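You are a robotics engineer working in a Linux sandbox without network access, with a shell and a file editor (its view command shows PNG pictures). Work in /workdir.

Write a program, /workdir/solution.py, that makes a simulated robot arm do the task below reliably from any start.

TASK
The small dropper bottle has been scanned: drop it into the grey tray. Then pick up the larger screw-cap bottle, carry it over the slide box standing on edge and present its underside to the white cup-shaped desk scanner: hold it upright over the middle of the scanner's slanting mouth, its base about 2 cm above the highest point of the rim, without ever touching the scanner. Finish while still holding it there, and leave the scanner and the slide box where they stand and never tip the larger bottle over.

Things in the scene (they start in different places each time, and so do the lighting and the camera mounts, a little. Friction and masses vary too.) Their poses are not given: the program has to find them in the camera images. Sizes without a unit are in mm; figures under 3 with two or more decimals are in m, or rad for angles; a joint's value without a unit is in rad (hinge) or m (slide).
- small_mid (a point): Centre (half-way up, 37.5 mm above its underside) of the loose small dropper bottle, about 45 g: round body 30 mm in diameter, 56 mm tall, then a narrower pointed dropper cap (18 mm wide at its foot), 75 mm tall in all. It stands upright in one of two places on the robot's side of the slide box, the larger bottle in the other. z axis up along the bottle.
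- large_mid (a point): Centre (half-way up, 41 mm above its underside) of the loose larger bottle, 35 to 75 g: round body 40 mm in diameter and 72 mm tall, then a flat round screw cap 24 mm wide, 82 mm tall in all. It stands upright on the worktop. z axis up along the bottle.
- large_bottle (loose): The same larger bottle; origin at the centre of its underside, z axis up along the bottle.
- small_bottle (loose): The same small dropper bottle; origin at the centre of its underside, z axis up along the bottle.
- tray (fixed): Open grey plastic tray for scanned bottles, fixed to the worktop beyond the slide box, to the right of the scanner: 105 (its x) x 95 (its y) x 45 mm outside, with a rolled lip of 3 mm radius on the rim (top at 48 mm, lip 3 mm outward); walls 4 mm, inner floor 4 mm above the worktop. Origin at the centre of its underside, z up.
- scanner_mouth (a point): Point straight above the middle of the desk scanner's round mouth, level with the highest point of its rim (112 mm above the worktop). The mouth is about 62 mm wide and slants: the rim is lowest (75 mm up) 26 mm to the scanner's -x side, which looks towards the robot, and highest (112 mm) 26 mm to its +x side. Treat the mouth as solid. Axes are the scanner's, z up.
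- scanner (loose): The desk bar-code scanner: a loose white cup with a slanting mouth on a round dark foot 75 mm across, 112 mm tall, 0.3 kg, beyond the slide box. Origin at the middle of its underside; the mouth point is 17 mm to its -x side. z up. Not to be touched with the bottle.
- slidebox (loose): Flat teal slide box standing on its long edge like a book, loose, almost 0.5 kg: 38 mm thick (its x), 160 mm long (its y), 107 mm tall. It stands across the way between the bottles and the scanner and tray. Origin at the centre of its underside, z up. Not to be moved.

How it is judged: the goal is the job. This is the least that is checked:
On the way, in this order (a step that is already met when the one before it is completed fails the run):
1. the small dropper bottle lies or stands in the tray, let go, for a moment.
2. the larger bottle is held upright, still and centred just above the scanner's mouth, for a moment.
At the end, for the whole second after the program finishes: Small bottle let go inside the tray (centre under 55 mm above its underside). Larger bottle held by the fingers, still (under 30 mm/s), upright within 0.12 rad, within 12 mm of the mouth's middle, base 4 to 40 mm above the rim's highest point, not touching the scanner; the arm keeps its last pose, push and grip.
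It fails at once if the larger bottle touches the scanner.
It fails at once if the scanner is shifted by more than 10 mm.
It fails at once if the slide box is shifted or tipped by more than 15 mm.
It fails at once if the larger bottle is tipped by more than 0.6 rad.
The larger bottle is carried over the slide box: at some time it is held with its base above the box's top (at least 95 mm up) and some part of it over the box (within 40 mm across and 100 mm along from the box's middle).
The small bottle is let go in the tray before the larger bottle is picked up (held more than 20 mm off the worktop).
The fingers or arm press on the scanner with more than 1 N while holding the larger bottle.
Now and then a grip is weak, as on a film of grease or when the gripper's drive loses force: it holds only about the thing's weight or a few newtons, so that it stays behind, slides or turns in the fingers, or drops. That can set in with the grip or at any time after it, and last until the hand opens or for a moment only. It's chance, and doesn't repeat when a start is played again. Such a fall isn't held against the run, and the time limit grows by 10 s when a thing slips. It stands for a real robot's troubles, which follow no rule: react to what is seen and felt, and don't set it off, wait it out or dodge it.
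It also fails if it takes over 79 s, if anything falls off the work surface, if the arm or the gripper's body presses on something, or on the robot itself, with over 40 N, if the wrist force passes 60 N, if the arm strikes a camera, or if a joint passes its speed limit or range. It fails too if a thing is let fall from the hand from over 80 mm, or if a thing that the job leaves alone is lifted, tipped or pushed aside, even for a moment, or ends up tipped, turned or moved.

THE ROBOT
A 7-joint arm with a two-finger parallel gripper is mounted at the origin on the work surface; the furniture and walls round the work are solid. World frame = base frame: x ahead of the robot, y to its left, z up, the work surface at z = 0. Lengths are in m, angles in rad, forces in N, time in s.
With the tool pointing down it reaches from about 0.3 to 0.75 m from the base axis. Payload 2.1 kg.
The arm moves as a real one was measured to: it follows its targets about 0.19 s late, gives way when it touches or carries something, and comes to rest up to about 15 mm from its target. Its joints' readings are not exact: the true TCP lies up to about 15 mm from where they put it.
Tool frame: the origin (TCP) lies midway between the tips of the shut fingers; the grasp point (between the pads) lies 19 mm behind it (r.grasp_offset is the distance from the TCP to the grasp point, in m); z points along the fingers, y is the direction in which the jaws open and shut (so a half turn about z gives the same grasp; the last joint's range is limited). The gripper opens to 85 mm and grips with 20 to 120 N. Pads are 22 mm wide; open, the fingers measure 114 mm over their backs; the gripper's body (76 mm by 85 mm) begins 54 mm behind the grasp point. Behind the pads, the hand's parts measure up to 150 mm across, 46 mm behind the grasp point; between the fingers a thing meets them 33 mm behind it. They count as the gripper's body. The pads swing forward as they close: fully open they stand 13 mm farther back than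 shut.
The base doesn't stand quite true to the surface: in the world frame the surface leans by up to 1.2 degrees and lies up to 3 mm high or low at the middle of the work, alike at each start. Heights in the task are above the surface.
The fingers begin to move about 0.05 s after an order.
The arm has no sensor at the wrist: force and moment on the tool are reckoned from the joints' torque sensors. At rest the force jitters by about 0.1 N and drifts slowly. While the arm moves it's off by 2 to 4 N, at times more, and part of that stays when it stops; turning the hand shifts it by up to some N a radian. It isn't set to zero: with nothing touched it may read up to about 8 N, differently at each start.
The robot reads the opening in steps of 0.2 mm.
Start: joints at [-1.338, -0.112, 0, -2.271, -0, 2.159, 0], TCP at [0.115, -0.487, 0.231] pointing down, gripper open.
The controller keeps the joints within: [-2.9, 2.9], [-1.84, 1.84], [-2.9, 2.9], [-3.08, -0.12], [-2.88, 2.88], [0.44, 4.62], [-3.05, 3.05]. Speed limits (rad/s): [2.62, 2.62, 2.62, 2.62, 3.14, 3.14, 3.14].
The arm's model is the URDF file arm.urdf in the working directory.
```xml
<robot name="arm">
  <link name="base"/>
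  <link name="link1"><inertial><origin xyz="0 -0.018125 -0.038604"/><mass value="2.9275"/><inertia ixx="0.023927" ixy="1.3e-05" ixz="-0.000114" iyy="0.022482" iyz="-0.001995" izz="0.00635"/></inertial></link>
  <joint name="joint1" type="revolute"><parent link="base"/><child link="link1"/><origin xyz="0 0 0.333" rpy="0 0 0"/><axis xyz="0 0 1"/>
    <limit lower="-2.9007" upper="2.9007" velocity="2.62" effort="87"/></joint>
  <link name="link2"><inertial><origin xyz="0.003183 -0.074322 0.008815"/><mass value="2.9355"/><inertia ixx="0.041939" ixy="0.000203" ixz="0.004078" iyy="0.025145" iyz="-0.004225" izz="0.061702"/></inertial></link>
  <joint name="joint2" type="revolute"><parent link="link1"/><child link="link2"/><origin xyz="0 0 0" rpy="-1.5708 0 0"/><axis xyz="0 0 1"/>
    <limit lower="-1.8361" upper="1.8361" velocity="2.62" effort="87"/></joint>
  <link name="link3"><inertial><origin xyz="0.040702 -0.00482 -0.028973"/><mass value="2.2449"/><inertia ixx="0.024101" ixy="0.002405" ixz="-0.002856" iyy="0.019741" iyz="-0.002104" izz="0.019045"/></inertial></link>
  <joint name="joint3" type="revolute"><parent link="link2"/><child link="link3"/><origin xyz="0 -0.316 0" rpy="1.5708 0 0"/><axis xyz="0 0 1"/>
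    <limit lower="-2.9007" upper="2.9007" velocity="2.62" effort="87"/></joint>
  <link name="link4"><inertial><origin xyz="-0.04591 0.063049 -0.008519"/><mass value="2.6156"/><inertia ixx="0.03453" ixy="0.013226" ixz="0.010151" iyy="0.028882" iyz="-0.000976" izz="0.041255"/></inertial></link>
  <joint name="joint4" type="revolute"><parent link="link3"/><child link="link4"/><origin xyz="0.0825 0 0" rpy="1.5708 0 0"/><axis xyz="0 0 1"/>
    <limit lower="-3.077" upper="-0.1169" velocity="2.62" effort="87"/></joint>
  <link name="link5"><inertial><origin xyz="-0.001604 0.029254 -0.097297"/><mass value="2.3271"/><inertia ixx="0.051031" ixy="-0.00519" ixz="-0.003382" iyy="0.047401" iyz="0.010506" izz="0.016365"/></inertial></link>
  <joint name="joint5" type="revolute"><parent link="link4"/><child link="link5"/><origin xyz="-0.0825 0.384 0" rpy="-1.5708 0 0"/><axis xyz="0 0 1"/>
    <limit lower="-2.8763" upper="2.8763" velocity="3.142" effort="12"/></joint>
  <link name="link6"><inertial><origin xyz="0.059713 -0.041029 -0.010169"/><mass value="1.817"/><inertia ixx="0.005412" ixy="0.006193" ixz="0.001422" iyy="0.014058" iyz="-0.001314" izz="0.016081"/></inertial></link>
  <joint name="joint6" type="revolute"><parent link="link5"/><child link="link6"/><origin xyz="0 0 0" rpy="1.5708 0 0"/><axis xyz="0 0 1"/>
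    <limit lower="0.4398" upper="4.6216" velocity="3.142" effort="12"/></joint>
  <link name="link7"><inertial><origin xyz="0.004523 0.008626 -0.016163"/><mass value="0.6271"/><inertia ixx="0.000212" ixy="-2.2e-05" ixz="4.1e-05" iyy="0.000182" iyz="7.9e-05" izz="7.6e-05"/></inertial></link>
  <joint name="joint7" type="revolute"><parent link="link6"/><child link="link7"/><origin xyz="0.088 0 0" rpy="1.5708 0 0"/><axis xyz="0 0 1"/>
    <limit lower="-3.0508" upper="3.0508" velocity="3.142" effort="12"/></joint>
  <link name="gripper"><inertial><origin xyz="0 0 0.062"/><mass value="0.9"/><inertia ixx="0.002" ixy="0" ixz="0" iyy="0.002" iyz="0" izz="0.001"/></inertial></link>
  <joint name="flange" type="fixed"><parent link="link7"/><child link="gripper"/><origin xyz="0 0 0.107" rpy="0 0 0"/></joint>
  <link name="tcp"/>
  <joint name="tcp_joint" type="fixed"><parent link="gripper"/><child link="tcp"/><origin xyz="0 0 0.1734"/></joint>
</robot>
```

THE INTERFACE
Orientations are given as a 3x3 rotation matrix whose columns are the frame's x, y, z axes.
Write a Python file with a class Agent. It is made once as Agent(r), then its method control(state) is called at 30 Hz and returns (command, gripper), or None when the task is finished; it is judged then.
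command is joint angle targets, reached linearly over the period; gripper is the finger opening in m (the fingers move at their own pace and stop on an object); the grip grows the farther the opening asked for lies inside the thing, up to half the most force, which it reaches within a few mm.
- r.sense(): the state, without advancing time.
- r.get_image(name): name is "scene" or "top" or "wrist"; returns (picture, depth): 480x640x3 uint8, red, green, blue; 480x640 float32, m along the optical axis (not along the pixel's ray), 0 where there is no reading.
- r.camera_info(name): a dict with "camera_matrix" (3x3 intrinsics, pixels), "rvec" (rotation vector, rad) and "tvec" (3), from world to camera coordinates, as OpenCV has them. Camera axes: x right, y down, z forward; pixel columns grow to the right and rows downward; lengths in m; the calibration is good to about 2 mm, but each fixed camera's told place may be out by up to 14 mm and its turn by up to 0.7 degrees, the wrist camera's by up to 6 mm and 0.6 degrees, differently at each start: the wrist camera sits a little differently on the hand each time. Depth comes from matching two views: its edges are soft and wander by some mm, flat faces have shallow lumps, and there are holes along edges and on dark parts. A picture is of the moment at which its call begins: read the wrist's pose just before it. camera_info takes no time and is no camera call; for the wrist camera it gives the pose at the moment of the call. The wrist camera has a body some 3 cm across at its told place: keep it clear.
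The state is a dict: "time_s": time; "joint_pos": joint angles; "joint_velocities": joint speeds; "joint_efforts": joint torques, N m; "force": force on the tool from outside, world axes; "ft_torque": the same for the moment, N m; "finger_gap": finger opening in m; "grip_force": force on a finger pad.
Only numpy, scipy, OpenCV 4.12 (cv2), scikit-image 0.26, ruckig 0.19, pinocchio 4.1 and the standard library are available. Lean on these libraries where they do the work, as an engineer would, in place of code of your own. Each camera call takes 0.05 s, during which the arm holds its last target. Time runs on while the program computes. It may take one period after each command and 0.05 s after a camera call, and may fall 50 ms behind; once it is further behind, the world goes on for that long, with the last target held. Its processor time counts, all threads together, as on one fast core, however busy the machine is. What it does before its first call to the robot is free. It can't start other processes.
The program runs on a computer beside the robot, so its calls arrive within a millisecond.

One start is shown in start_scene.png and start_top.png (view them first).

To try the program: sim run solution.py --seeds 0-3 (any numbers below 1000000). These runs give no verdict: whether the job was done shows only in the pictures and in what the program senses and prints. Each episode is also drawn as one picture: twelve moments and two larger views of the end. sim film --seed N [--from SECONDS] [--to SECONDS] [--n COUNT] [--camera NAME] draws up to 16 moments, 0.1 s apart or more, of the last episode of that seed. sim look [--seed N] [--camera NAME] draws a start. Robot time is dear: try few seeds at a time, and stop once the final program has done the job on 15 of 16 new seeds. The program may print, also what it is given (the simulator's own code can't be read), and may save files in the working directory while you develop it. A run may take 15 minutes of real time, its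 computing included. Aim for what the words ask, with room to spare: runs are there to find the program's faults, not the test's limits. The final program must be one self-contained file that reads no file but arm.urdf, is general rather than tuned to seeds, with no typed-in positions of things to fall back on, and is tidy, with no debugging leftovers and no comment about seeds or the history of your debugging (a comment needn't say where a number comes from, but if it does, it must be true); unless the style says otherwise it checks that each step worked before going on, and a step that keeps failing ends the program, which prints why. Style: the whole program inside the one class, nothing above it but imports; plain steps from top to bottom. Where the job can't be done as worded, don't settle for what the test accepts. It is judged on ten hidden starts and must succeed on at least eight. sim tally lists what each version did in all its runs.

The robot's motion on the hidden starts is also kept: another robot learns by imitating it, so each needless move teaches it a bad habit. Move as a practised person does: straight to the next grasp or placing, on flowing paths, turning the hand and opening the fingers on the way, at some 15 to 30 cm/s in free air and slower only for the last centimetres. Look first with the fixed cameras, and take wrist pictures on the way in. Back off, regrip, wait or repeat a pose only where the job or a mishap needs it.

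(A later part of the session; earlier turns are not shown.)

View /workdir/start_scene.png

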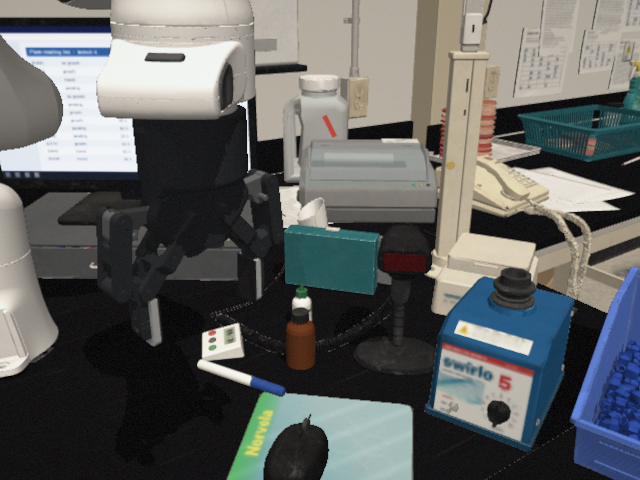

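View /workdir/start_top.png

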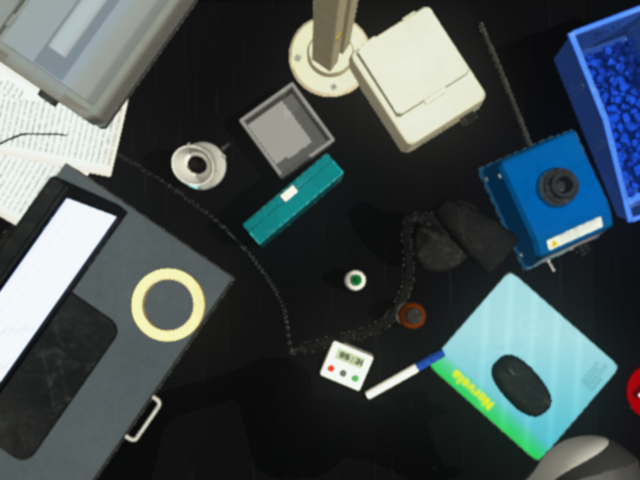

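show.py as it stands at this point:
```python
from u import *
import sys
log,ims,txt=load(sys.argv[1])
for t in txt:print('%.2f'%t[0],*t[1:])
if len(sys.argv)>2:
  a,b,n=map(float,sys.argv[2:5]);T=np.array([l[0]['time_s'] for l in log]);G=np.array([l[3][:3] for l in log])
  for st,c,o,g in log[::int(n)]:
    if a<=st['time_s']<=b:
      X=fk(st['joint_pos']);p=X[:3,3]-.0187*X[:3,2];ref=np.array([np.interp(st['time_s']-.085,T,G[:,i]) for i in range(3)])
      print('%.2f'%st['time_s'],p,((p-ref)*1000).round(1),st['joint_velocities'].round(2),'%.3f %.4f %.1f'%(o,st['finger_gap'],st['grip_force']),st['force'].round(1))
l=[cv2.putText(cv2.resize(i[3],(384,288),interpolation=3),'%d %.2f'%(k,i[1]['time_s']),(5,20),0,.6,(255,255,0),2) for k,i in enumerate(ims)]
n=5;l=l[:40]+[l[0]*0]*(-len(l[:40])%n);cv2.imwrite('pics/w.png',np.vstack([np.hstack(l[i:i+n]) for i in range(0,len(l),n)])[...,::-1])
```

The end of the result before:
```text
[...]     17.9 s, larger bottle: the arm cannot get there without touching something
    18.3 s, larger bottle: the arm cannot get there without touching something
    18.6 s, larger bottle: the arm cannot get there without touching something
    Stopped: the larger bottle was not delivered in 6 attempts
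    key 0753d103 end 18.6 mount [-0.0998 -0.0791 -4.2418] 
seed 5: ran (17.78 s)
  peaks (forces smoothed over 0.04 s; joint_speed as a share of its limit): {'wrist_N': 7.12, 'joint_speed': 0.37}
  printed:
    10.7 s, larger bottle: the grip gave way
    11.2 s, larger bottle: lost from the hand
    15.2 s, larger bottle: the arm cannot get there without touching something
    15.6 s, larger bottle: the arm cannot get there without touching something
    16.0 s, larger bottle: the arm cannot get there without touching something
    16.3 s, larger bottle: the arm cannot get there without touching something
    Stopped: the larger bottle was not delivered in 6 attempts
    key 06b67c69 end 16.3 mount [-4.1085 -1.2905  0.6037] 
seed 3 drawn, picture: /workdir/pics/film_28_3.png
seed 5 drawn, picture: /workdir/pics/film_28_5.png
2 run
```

```bash
cd /workdir; python show.py 06b67c69 | grep -v None | tail -16; python show.py 0753d103 3.2 9.5 2 | grep -v None | awk '$1<9.5' | cut -c1-170
```

View /workdir/pics/film_28_5.png

```text
10.52 14 hold (array([ 0.0063, -0.0001,  0.0588]), array([-0.149 , -0.0005, -0.9888])) 0.9974093264248705 0.0386 60
10.73 15 hold (array([ 0.0073, -0.    ,  0.0633]), array([-0.1494, -0.0005, -0.9888])) 1.0 0.0444 0
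10.73 15 plan (array([ 0.3546, -0.3006,  0.0681, -1.3379,  0.0133, -0.1136, -0.002 ,  0.    ]), 0) 0.0
11.02 16 hold (array([ 0.0073, -0.    ,  0.0633]), array([-0.1494, -0.0005, -0.9888])) 1.0 0.0442 0
11.73 17 bottle larger bottle True [ 0.3822 -0.1585  0.0209] [0.9987 0.0512 0.0013]
12.02 18 bottle larger bottle False [ 0.3822 -0.1585  0.0209] [0.9987 0.0512 0.0013]
13.10 19 bottle larger bottle False [ 0.3822 -0.1585  0.0209] [0.9987 0.0512 0.0013]
13.15 20 plan (array([ 0.4155, -0.0756,  0.2534, -1.3379,  0.    ,  0.    ,  0.    ,  0.    ]), 0) 0.004
15.00 21 bottle larger bottle True [ 0.3836 -0.0634  0.0219] [ 0.9776 -0.2087  0.0273]
15.28 22 bottle larger bottle True [ 0.3831 -0.0632  0.0218] [ 0.9765 -0.2127  0.0342]
15.37 23 bottle larger bottle True [ 0.3833 -0.0635  0.022 ] [ 0.9763 -0.2145  0.0279]
15.65 24 bottle larger bottle True [ 0.3825 -0.0633  0.0219] [ 0.9772 -0.2106  0.0282]
15.73 25 bottle larger bottle True [ 0.3829 -0.0638  0.022 ] [ 0.9791 -0.2012  0.0284]
16.02 26 bottle larger bottle True [ 0.3837 -0.0636  0.022 ] [ 0.9773 -0.21    0.0283]
16.10 27 bottle larger bottle True [ 0.3833 -0.0631  0.0221] [ 0.9755 -0.2187  0.0249]
16.38 28 bottle larger bottle True [ 0.3832 -0.0634  0.0221] [ 0.9768 -0.2123  0.0282]
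0.15 1 plan (array([ 0.3894, -0.1941,  0.047 , -1.3379,  0.    ,  0.    ,  0.    ,  0.    ]), 0) 0.0
1.97 2 bottle dropper bottle True [ 0.3916 -0.1969  0.0025] [-0.018   0.0356  0.9992]
2.32 3 bottle dropper bottle True [ 0.3932 -0.1945  0.0028] [-0.02    0.0341  0.9992]
2.73 4 bottle dropper bottle True [ 0.3942 -0.1913  0.0022] [-0.0214  0.0313  0.9993]
3.50 4 plan (array([ 0.632 , -0.0949,  0.0686, -1.8615,  0.0294,  0.0238, -0.    ,  0.    ]), 0) 0.002
3.78 5 hold (array([-0.0021,  0.0002,  0.0499]), array([ 0.0031, -0.0013, -1.    ])) 1.0 0.0298 3
4.13 6 bottle dropper bottle True [ 0.394  -0.191   0.0021] [-0.0214  0.0318  0.9993]
4.42 7 bottle dropper bottle True [ 0.394  -0.191   0.0021] [-0.0218  0.0312  0.9993]
4.42 7 plan (array([ 0.393 , -0.1895,  0.0491, -1.3379,  0.014 ,  0.0354,  0.    ,  0.    ]), 0) 0.001
4.50 8 bottle dropper bottle True [ 0.394  -0.191   0.0021] [-0.0227  0.0314  0.9992]
4.78 9 bottle dropper bottle True [ 0.394  -0.1909  0.0021] [-0.0224  0.0312  0.9993]
5.17 10 bottle dropper bottle True [ 0.3941 -0.1906  0.0021] [-0.0215  0.0311  0.9993]
5.93 10 plan (array([ 0.6318, -0.0935,  0.0683, -1.8615,  0.0295,  0.0236,  0.    ,  0.    ]), 0) 0.003
6.22 11 hold (array([-0.0006,  0.0002,  0.05  ]), array([ 0.0059, -0.0014, -1.    ])) 1.0 0.0298 2
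6.57 12 bottle dropper bottle True [ 0.3938 -0.1911  0.0021] [-0.0213  0.0311  0.9993]
6.85 13 bottle dropper bottle True [ 0.3939 -0.1912  0.0022] [-0.0218  0.0312  0.9993]
6.85 13 plan (array([ 0.3929, -0.1898,  0.0491, -1.3379,  0.0141,  0.0354,  0.    ,  0.    ]), 0) 0.0
6.93 14 bottle dropper bottle True [ 0.3939 -0.1911  0.0021] [-0.022   0.0314  0.9993]
7.22 15 bottle dropper bottle True [ 0.394  -0.1912  0.0021] [-0.0221  0.031   0.9993]
7.60 16 bottle dropper bottle True [ 0.394  -0.1909  0.0021] [-0.0217  0.0314  0.9993]
8.37 16 plan (array([ 0.6326, -0.0924,  0.0682, -1.8615,  0.0298,  0.0239,  0.    ,  0.    ]), 0) 0.0
8.92 17 hold (array([0.0004, 0.0001, 0.0493]), array([ 0.0014, -0.0008, -1.    ])) 1.0 0.0284 59
9.30 18 hold (array([ 0.0007, -0.    ,  0.0492]), array([-0.0015, -0.0008, -1.    ])) 1.0 0.0284 59
3.23 [ 0.3938 -0.1906  0.0505] [ 0.6 -0.7  1.3] [ 0.  0.  0.  0.  0. -0. -0.] 0.010 0.0534 0.0 [ 2.2 -1.6  0.3]
3.30 [ 0.3937 -0.1906  0.0505] [ 0.6 -0.8  1.3] [ 0.  0.  0. -0. -0. -0.  0.] 0.010 0.0434 0.0 [ 2.3 -1.6  0.4]
3.37 [ 0.3937 -0.1905  0.0504] [ 0.5 -0.7  1.2] [ 0.  0.  0.  0. -0. -0. -0.] 0.010 0.0332 0.0 [ 2.1 -1.6  0.3]
3.43 [ 0.394  -0.1907  0.0508] [ 0.8 -0.9  1.6] [ 0.   -0.    0.   -0.   -0.    0.01  0.  ] 0.010 0.0282 59.1 [ 1.8 -1.8  0.7]
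3.50 [ 0.3939 -0.1906  0.0506] [ 0.7 -0.8  1.4] [ 0. -0.  0. -0.  0.  0.  0.] 0.010 0.0282 59.2 [ 1.6 -1.9  2.2]
3.57 [ 0.3939 -0.1906  0.0506] [ 0.7 -0.8  1.4] [ 0.  0.  0.  0.  0.  0. -0.] 0.010 0.0282 59.3 [ 2.2 -1.9  2.1]
3.63 [ 0.3939 -0.1906  0.0506] [ 0.7 -0.8  1.3] [ 0.    0.    0.   -0.    0.01 -0.    0.  ] 0.010 0.0290 31.2 [ 2.2 -1.8 -0.1]
3.70 [ 0.3939 -0.1906  0.0508] [ 0.7 -0.8  0.2] [-0.   -0.03  0.    0.    0.03 -0.05 -0.  ] 0.010 0.0298 4.4 [ 1.5 -1.7 -0.9]
3.82 [ 0.3936 -0.1906  0.0555] [ 0.4 -0.8 -2.6] [ 0.01 -0.19  0.   -0.    0.04 -0.2  -0.  ] 0.064 0.0298 2.8 [ 1.9 -0.6 -0.1]
3.88 [ 0.3937 -0.1907  0.0595] [ 0.5 -0.9 -3.4] [ 0.01 -0.16 -0.    0.    0.02 -0.16 -0.  ] 0.064 0.0358 0.0 [ 1.5 -0.3 -0.1]
3.95 [ 0.3938 -0.1906  0.0625] [ 0.6 -0.8 -3.3] [ 0.01 -0.1   0.   -0.    0.   -0.1   0.  ] 0.064 0.0456 0.0 [ 1.8  0.5 -0.1]
4.02 [ 0.3938 -0.1905  0.0638] [ 0.6 -0.7 -2.8] [ 0.   -0.03 -0.    0.   -0.   -0.04  0.  ] 0.064 0.0554 0.0 [ 2.   0.8 -0.5]
4.13 [ 0.3937 -0.1905  0.0646] [ 0.5 -0.7 -2. ] [ 0.   -0.02  0.   -0.    0.   -0.02  0.  ] 0.064 0.0640 0.0 [ 1.5  0.4 -0.5]
4.20 [ 0.3938 -0.1906  0.0652] [ 0.6 -0.8 -1.5] [ 0.   -0.02  0.    0.   -0.   -0.01  0.  ] 0.064 0.0640 0.0 [ 1.6  0.6 -0.3]
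4.27 [ 0.394  -0.1907  0.0656] [ 0.9 -0.9 -1. ] [-0.   -0.01 -0.   -0.    0.   -0.   -0.  ] 0.064 0.0640 0.0 [ 1.7  0.9 -0.3]
4.33 [ 0.3942 -0.1908  0.0659] [ 1.  -1.  -0.7] [-0.   -0.01  0.    0.   -0.   -0.   -0.  ] 0.064 0.0640 0.0 [ 0.9  0.5 -0.4]
4.50 [ 0.3941 -0.1907  0.0659] [ 0.9 -0.9 -0.7] [ 0. -0.  0. -0.  0. -0. -0.] 0.064 0.0640 0.0 [ 0.9  0.4 -0.1]
4.57 [ 0.3939 -0.1906  0.0658] [ 0.8 -0.8 -0.8] [-0.  0.  0. -0.  0.  0. -0.] 0.064 0.0640 0.0 [0.9 0.5 0.1]
4.63 [ 0.3938 -0.1906  0.0657] [ 0.7 -0.8 -0.9] [ 0.   -0.    0.   -0.01 -0.    0.    0.  ] 0.064 0.0640 0.0 [1.  0.6 0.1]
4.70 [ 0.3936 -0.1904  0.0656] [ 0.5 -0.7 -1. ] [ 0.   -0.   -0.   -0.01  0.   -0.   -0.  ] 0.064 0.0640 0.0 [0.8 0.7 0.3]
4.82 [ 0.3933 -0.1901  0.0656] [ 0.3 -0.6 -0.9] [ 0.   -0.01 -0.   -0.01  0.   -0.   -0.  ] 0.064 0.0640 0.0 [0.7 1.  0.5]
4.88 [ 0.393  -0.19    0.0655] [ 0.1 -0.5 -0.7] [ 0.    0.    0.   -0.01 -0.   -0.   -0.  ] 0.064 0.0640 0.0 [0.8 0.6 0.7]
4.95 [ 0.3927 -0.1899  0.0648] [-0.2 -0.3  0.4] [-0.    0.06  0.    0.    0.    0.06  0.  ] 0.064 0.0640 0.0 [0.3 0.7 1. ]
5.02 [ 0.3927 -0.1898  0.0626] [-0.2 -0.2  1.5] [-0.    0.13 -0.   -0.    0.    0.14 -0.  ] 0.064 0.0640 0.0 [0.6 0.6 0.9]
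5.08 [ 0.3928 -0.1896  0.0592] [-0.1 -0.1  2. ] [-0.    0.17 -0.   -0.   -0.    0.18  0.  ] 0.064 0.0640 0.0 [2.  0.3 1.1]
5.20 [ 0.3928 -0.1893  0.0529] [-0.1  0.2  1.5] [-0.    0.13 -0.    0.   -0.    0.13 -0.  ] 0.064 0.0640 0.0 [ 1.7  1.  -0.5]
5.27 [ 0.3927 -0.1892  0.0508] [-0.2  0.3  1.3] [ 0.    0.06  0.    0.   -0.    0.06 -0.  ] 0.064 0.0640 0.0 [ 1.6  1.5 -0.9]
5.33 [ 0.3927 -0.1891  0.05  ] [-0.2  0.4  0.9] [ 0.    0.01  0.    0.   -0.    0.01  0.  ] 0.064 0.0640 0.0 [ 2.   1.5 -0.1]
5.40 [ 0.3927 -0.1891  0.05  ] [-0.3  0.3  0.9] [-0.  0.  0. -0.  0. -0. -0.] 0.064 0.0640 0.0 [1.9 1.2 0.1]
5.47 [ 0.3927 -0.1891  0.05  ] [-0.3  0.2  0.9] [-0.  0.  0.  0. -0. -0.  0.] 0.064 0.0640 0.0 [1.9 1.3 0.1]
5.53 [ 0.3927 -0.1891  0.05  ] [-0.4  0.2  0.9] [ 0.  0.  0. -0. -0.  0.  0.] 0.010 0.0640 0.0 [2.1 1.4 0. ]
5.60 [ 0.3927 -0.1891  0.05  ] [-0.4  0.1  0.9] [-0.  0. -0.  0. -0. -0. -0.] 0.010 0.0626 0.0 [ 2.1  1.1 -0.1]
5.67 [ 0.3927 -0.1891  0.05  ] [-0.4  0.1  0.9] [ 0.  0.  0.  0. -0. -0. -0.] 0.010 0.0534 0.0 [2.  1.2 0. ]
5.73 [ 0.3927 -0.1891  0.05  ] [-0.4  0.1  0.9] [ 0.  0.  0.  0. -0. -0. -0.] 0.010 0.0434 0.0 [2.1 1.3 0.1]
5.80 [ 0.3927 -0.1891  0.05  ] [-0.4  0.1  0.9] [-0.  0.  0.  0. -0. -0. -0.] 0.010 0.0332 0.0 [ 2.2  1.3 -0.2]
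5.87 [ 0.3931 -0.1893  0.0505] [-0.  -0.1  1.5] [ 0.    0.    0.    0.01 -0.    0.01 -0.  ] 0.010 0.0284 59.1 [ 1.8  1.1 -0.1]
5.93 [ 0.393  -0.1892  0.0502] [-0.1 -0.   1.2] [-0.   -0.   -0.    0.    0.   -0.01 -0.  ] 0.010 0.0284 59.4 [1.5 1.1 3.1]
6.00 [ 0.393  -0.1892  0.0502] [-0.1 -0.1  1.2] [-0. -0.  0. -0. -0.  0. -0.] 0.010 0.0284 59.2 [1.3 1.  1.5]
6.07 [ 0.393  -0.1892  0.0502] [-0.1 -0.1  1.1] [-0.  0.  0. -0.  0.  0.  0.] 0.010 0.0284 59.2 [1.8 1.3 0.5]
6.13 [ 0.393  -0.1892  0.0504] [-0.1 -0.1 -0.1] [ 0.   -0.03  0.   -0.   -0.   -0.03 -0.  ] 0.010 0.0298 6.0 [ 1.6  1.6 -1.8]
6.25 [ 0.393  -0.1892  0.0552] [-0.1 -0.  -2.6] [ 0.01 -0.2   0.   -0.    0.   -0.2   0.  ] 0.064 0.0300 1.0 [ 1.8  0.6 -0.4]
6.32 [ 0.3932 -0.1892  0.0594] [ 0.2 -0.1 -3.3] [ 0.01 -0.17  0.    0.    0.   -0.16 -0.  ] 0.064 0.0358 0.0 [2.5 0.9 0.1]
6.38 [ 0.3934 -0.1892  0.0626] [ 0.3 -0.1 -3. ] [ 0.  -0.1  0.   0.   0.  -0.1 -0. ] 0.064 0.0456 0.0 [2.5 1.1 0.1]
6.45 [ 0.3933 -0.1892  0.064 ] [ 0.2 -0.1 -2.5] [ 0.   -0.03 -0.   -0.   -0.   -0.04  0.  ] 0.064 0.0556 0.0 [1.8 0.8 0.4]
6.57 [ 0.3933 -0.1892  0.0648] [ 0.2 -0.1 -1.7] [ 0.   -0.02 -0.    0.    0.   -0.01 -0.  ] 0.064 0.0640 0.0 [1.9 1.3 0.3]
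6.63 [ 0.3935 -0.1893  0.0653] [ 0.4 -0.2 -1.2] [ 0.   -0.02  0.   -0.    0.   -0.01 -0.  ] 0.064 0.0640 0.0 [2.3 1.7 0.5]
6.70 [ 0.3937 -0.1894  0.0657] [ 0.6 -0.3 -0.8] [ 0.   -0.01 -0.   -0.   -0.   -0.    0.  ] 0.064 0.0640 0.0 [1.9 1.4 0.9]
6.77 [ 0.3937 -0.1895  0.0658] [ 0.7 -0.3 -0.6] [-0. -0.  0.  0.  0.  0. -0.] 0.064 0.0640 0.0 [2.  1.5 0.8]
6.93 [ 0.3937 -0.1895  0.0658] [ 0.7 -0.3 -0.6] [ 0.  0.  0. -0. -0. -0.  0.] 0.064 0.0640 0.0 [1.8 1.5 0.8]
7.00 [ 0.3937 -0.1895  0.0658] [ 0.7 -0.3 -0.6] [-0.  0. -0. -0. -0. -0.  0.] 0.064 0.0640 0.0 [1.8 1.3 0.8]
7.07 [ 0.3937 -0.1895  0.0658] [ 0.7 -0.2 -0.6] [ 0. -0.  0. -0. -0. -0.  0.] 0.064 0.0640 0.0 [1.6 1.3 0.9]
7.13 [ 0.3937 -0.1895  0.0658] [ 0.7 -0.1 -0.6] [-0.  0. -0. -0.  0. -0. -0.] 0.064 0.0640 0.0 [1.6 1.3 0.7]
7.25 [ 0.3937 -0.1895  0.0658] [ 0.8  0.1 -0.5] [-0.  0. -0. -0.  0. -0. -0.] 0.064 0.0640 0.0 [2.  1.2 0.7]
7.32 [ 0.3937 -0.1895  0.0658] [ 0.8  0.2 -0.2] [-0.  0.  0. -0.  0.  0.  0.] 0.064 0.0640 0.0 [1.7 1.4 0.8]
7.38 [ 0.3934 -0.1893  0.0651] [0.5 0.4 0.8] [ 0.    0.06  0.   -0.    0.    0.03  0.  ] 0.064 0.0640 0.0 [1.6 1.1 1.7]
7.45 [ 0.393  -0.189   0.0627] [0.1 0.6 1.6] [ 0.    0.13  0.   -0.    0.    0.12  0.  ] 0.064 0.0640 0.0 [0.9 1.1 1.7]
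7.52 [ 0.3929 -0.1888  0.0591] [-0.   0.9  2. ] [ 0.    0.17  0.   -0.   -0.    0.17  0.  ] 0.064 0.0640 0.0 [1.5 0.6 0.8]
7.63 [ 0.3929 -0.1885  0.0528] [-0.1  1.2  1.4] [-0.    0.13  0.    0.   -0.    0.13 -0.  ] 0.064 0.0640 0.0 [2.1 0.  0.8]
7.70 [ 0.3929 -0.1884  0.0507] [-0.1  1.3  1.2] [ 0.    0.06  0.   -0.   -0.    0.06 -0.  ] 0.064 0.0640 0.0 [2.3 0.4 1.4]
7.77 [ 0.3929 -0.1883  0.0499] [-0.1  1.4  0.8] [-0.    0.01 -0.    0.   -0.    0.01  0.  ] 0.064 0.0640 0.0 [2.3 0.4 1.3]
7.83 [ 0.3929 -0.1883  0.0499] [-0.1  1.3  0.8] [ 0.  0. -0. -0. -0. -0. -0.] 0.064 0.0640 0.0 [2.3 0.4 1.5]
7.90 [ 0.3929 -0.1883  0.0499] [-0.1  1.2  0.8] [-0. -0.  0. -0. -0. -0.  0.] 0.064 0.0640 0.0 [2.2 0.5 1.6]
7.97 [ 0.3929 -0.1883  0.0499] [-0.1  1.2  0.9] [ 0.  0.  0. -0.  0. -0. -0.] 0.010 0.0640 0.0 [2.6 0.4 1.6]
8.03 [ 0.3929 -0.1883  0.0499] [-0.1  1.1  0.9] [ 0.  0. -0. -0. -0. -0. -0.] 0.010 0.0626 0.0 [2.5 0.3 1.5]
8.10 [ 0.3929 -0.1883  0.0499] [-0.1  1.1  0.9] [-0. -0. -0.  0. -0. -0.  0.] 0.010 0.0534 0.0 [2.5 0.4 1.4]
8.17 [ 0.3929 -0.1883  0.0499] [-0.1  1.1  0.9] [ 0.  0. -0. -0. -0. -0.  0.] 0.010 0.0434 0.0 [2.4 0.4 1.3]
8.23 [ 0.3929 -0.1883  0.0499] [-0.1  1.1  0.9] [-0.  0.  0. -0. -0. -0. -0.] 0.010 0.0332 0.0 [2.4 0.4 1.3]
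8.30 [ 0.3933 -0.1885  0.0504] [0.3 0.9 1.4] [ 0.  0.  0.  0.  0.  0. -0.] 0.010 0.0284 59.1 [2.5 0.3 2. ]
8.37 [ 0.3932 -0.1885  0.0502] [0.3 0.9 1.1] [-0.    0.   -0.    0.   -0.01 -0.    0.  ] 0.010 0.0284 59.3 [ 1.2 -0.1  5.6]
8.43 [ 0.3932 -0.1885  0.0502] [0.3 0.9 1.2] [-0. -0. -0. -0. -0. -0.  0.] 0.010 0.0284 59.2 [2.1 0.1 2.8]
8.50 [ 0.3932 -0.1885  0.0502] [0.3 0.9 1. ] [-0. -0. -0.  0. -0.  0.  0.] 0.010 0.0284 59.2 [2.  0.  2.5]
8.57 [ 0.3933 -0.1886  0.0505] [0.4 0.8 0. ] [ 0.   -0.03  0.   -0.   -0.   -0.02 -0.  ] 0.010 0.0284 59.1 [ 2.5  0.5 -0.2]
8.63 [ 0.3934 -0.1887  0.0525] [ 0.5  0.7 -1.6] [ 0.   -0.15 -0.   -0.   -0.   -0.15  0.  ] 0.010 0.0284 59.1 [ 2.2  0.8 -1.4]
8.70 [ 0.3934 -0.189   0.0574] [ 0.5  0.4 -3.1] [-0.   -0.3  -0.   -0.    0.   -0.31 -0.  ] 0.010 0.0284 59.1 [ 2.1  0.9 -1.6]
8.77 [ 0.3934 -0.1893  0.0658] [ 0.5  0.1 -4.1] [ 0.   -0.45 -0.   -0.    0.05 -0.46 -0.04] 0.010 0.0284 59.1 [ 1.9  1.3 -2.1]
8.83 [ 0.3934 -0.1897  0.0777] [ 0.4 -0.3 -4.3] [ 0.   -0.59 -0.    0.    0.07 -0.58 -0.07] 0.010 0.0284 59.1 [ 1.8  0.9 -1.8]
8.95 [ 0.3927 -0.1901  0.1047] [-0.3 -0.7 -3.4] [-0.   -0.72 -0.    0.07  0.05 -0.8  -0.06] 0.010 0.0284 59.1 [ 2.   1.3 -1.8]
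9.02 [ 0.3928 -0.1905  0.1222] [-0.3 -1.2 -2. ] [ 0.01 -0.67 -0.    0.09  0.04 -0.72 -0.01] 0.010 0.0284 59.1 [ 1.8  0.3 -0.7]
9.08 [ 0.3934 -0.1903  0.1389] [-0.9 -1.4 -1.2] [ 0.05 -0.56  0.    0.18  0.04 -0.74  0.02] 0.010 0.0284 59.1 [ 0.6  1.1 -0.9]
9.15 [ 0.3955 -0.1892  0.1545] [-1.3 -1.4 -0.4] [ 0.1  -0.4   0.    0.27  0.02 -0.68  0.17] 0.010 0.0284 59.1 [-0.5 -1.   0.1]
9.22 [ 0.3998 -0.1872  0.168 ] [-1.6 -1.3  0.1] [ 0.17 -0.21  0.    0.35 -0.   -0.57  0.33] 0.010 0.0284 59.1 [-1.2 -0.7  0.5]
9.33 [ 0.4133 -0.1809  0.1847] [-1.9 -0.5  1.2] [ 0.29  0.14  0.    0.48  0.   -0.36  0.65] 0.010 0.0284 59.1 [-1.6 -0.3 -0.2]
9.40 [ 0.4242 -0.1758  0.1901] [-1.5  0.4  1. ] [ 0.3   0.29  0.    0.48 -0.   -0.23  0.64] 0.010 0.0284 59.1 [-0.3 -0.9 -0.5]
9.47 [ 0.4367 -0.1702  0.1923] [-1.9  0.7  0.7] [ 0.33  0.45  0.    0.55  0.   -0.13  0.79] 0.010 0.0284 59.1 [-0.9 -0.7  0.3]
```

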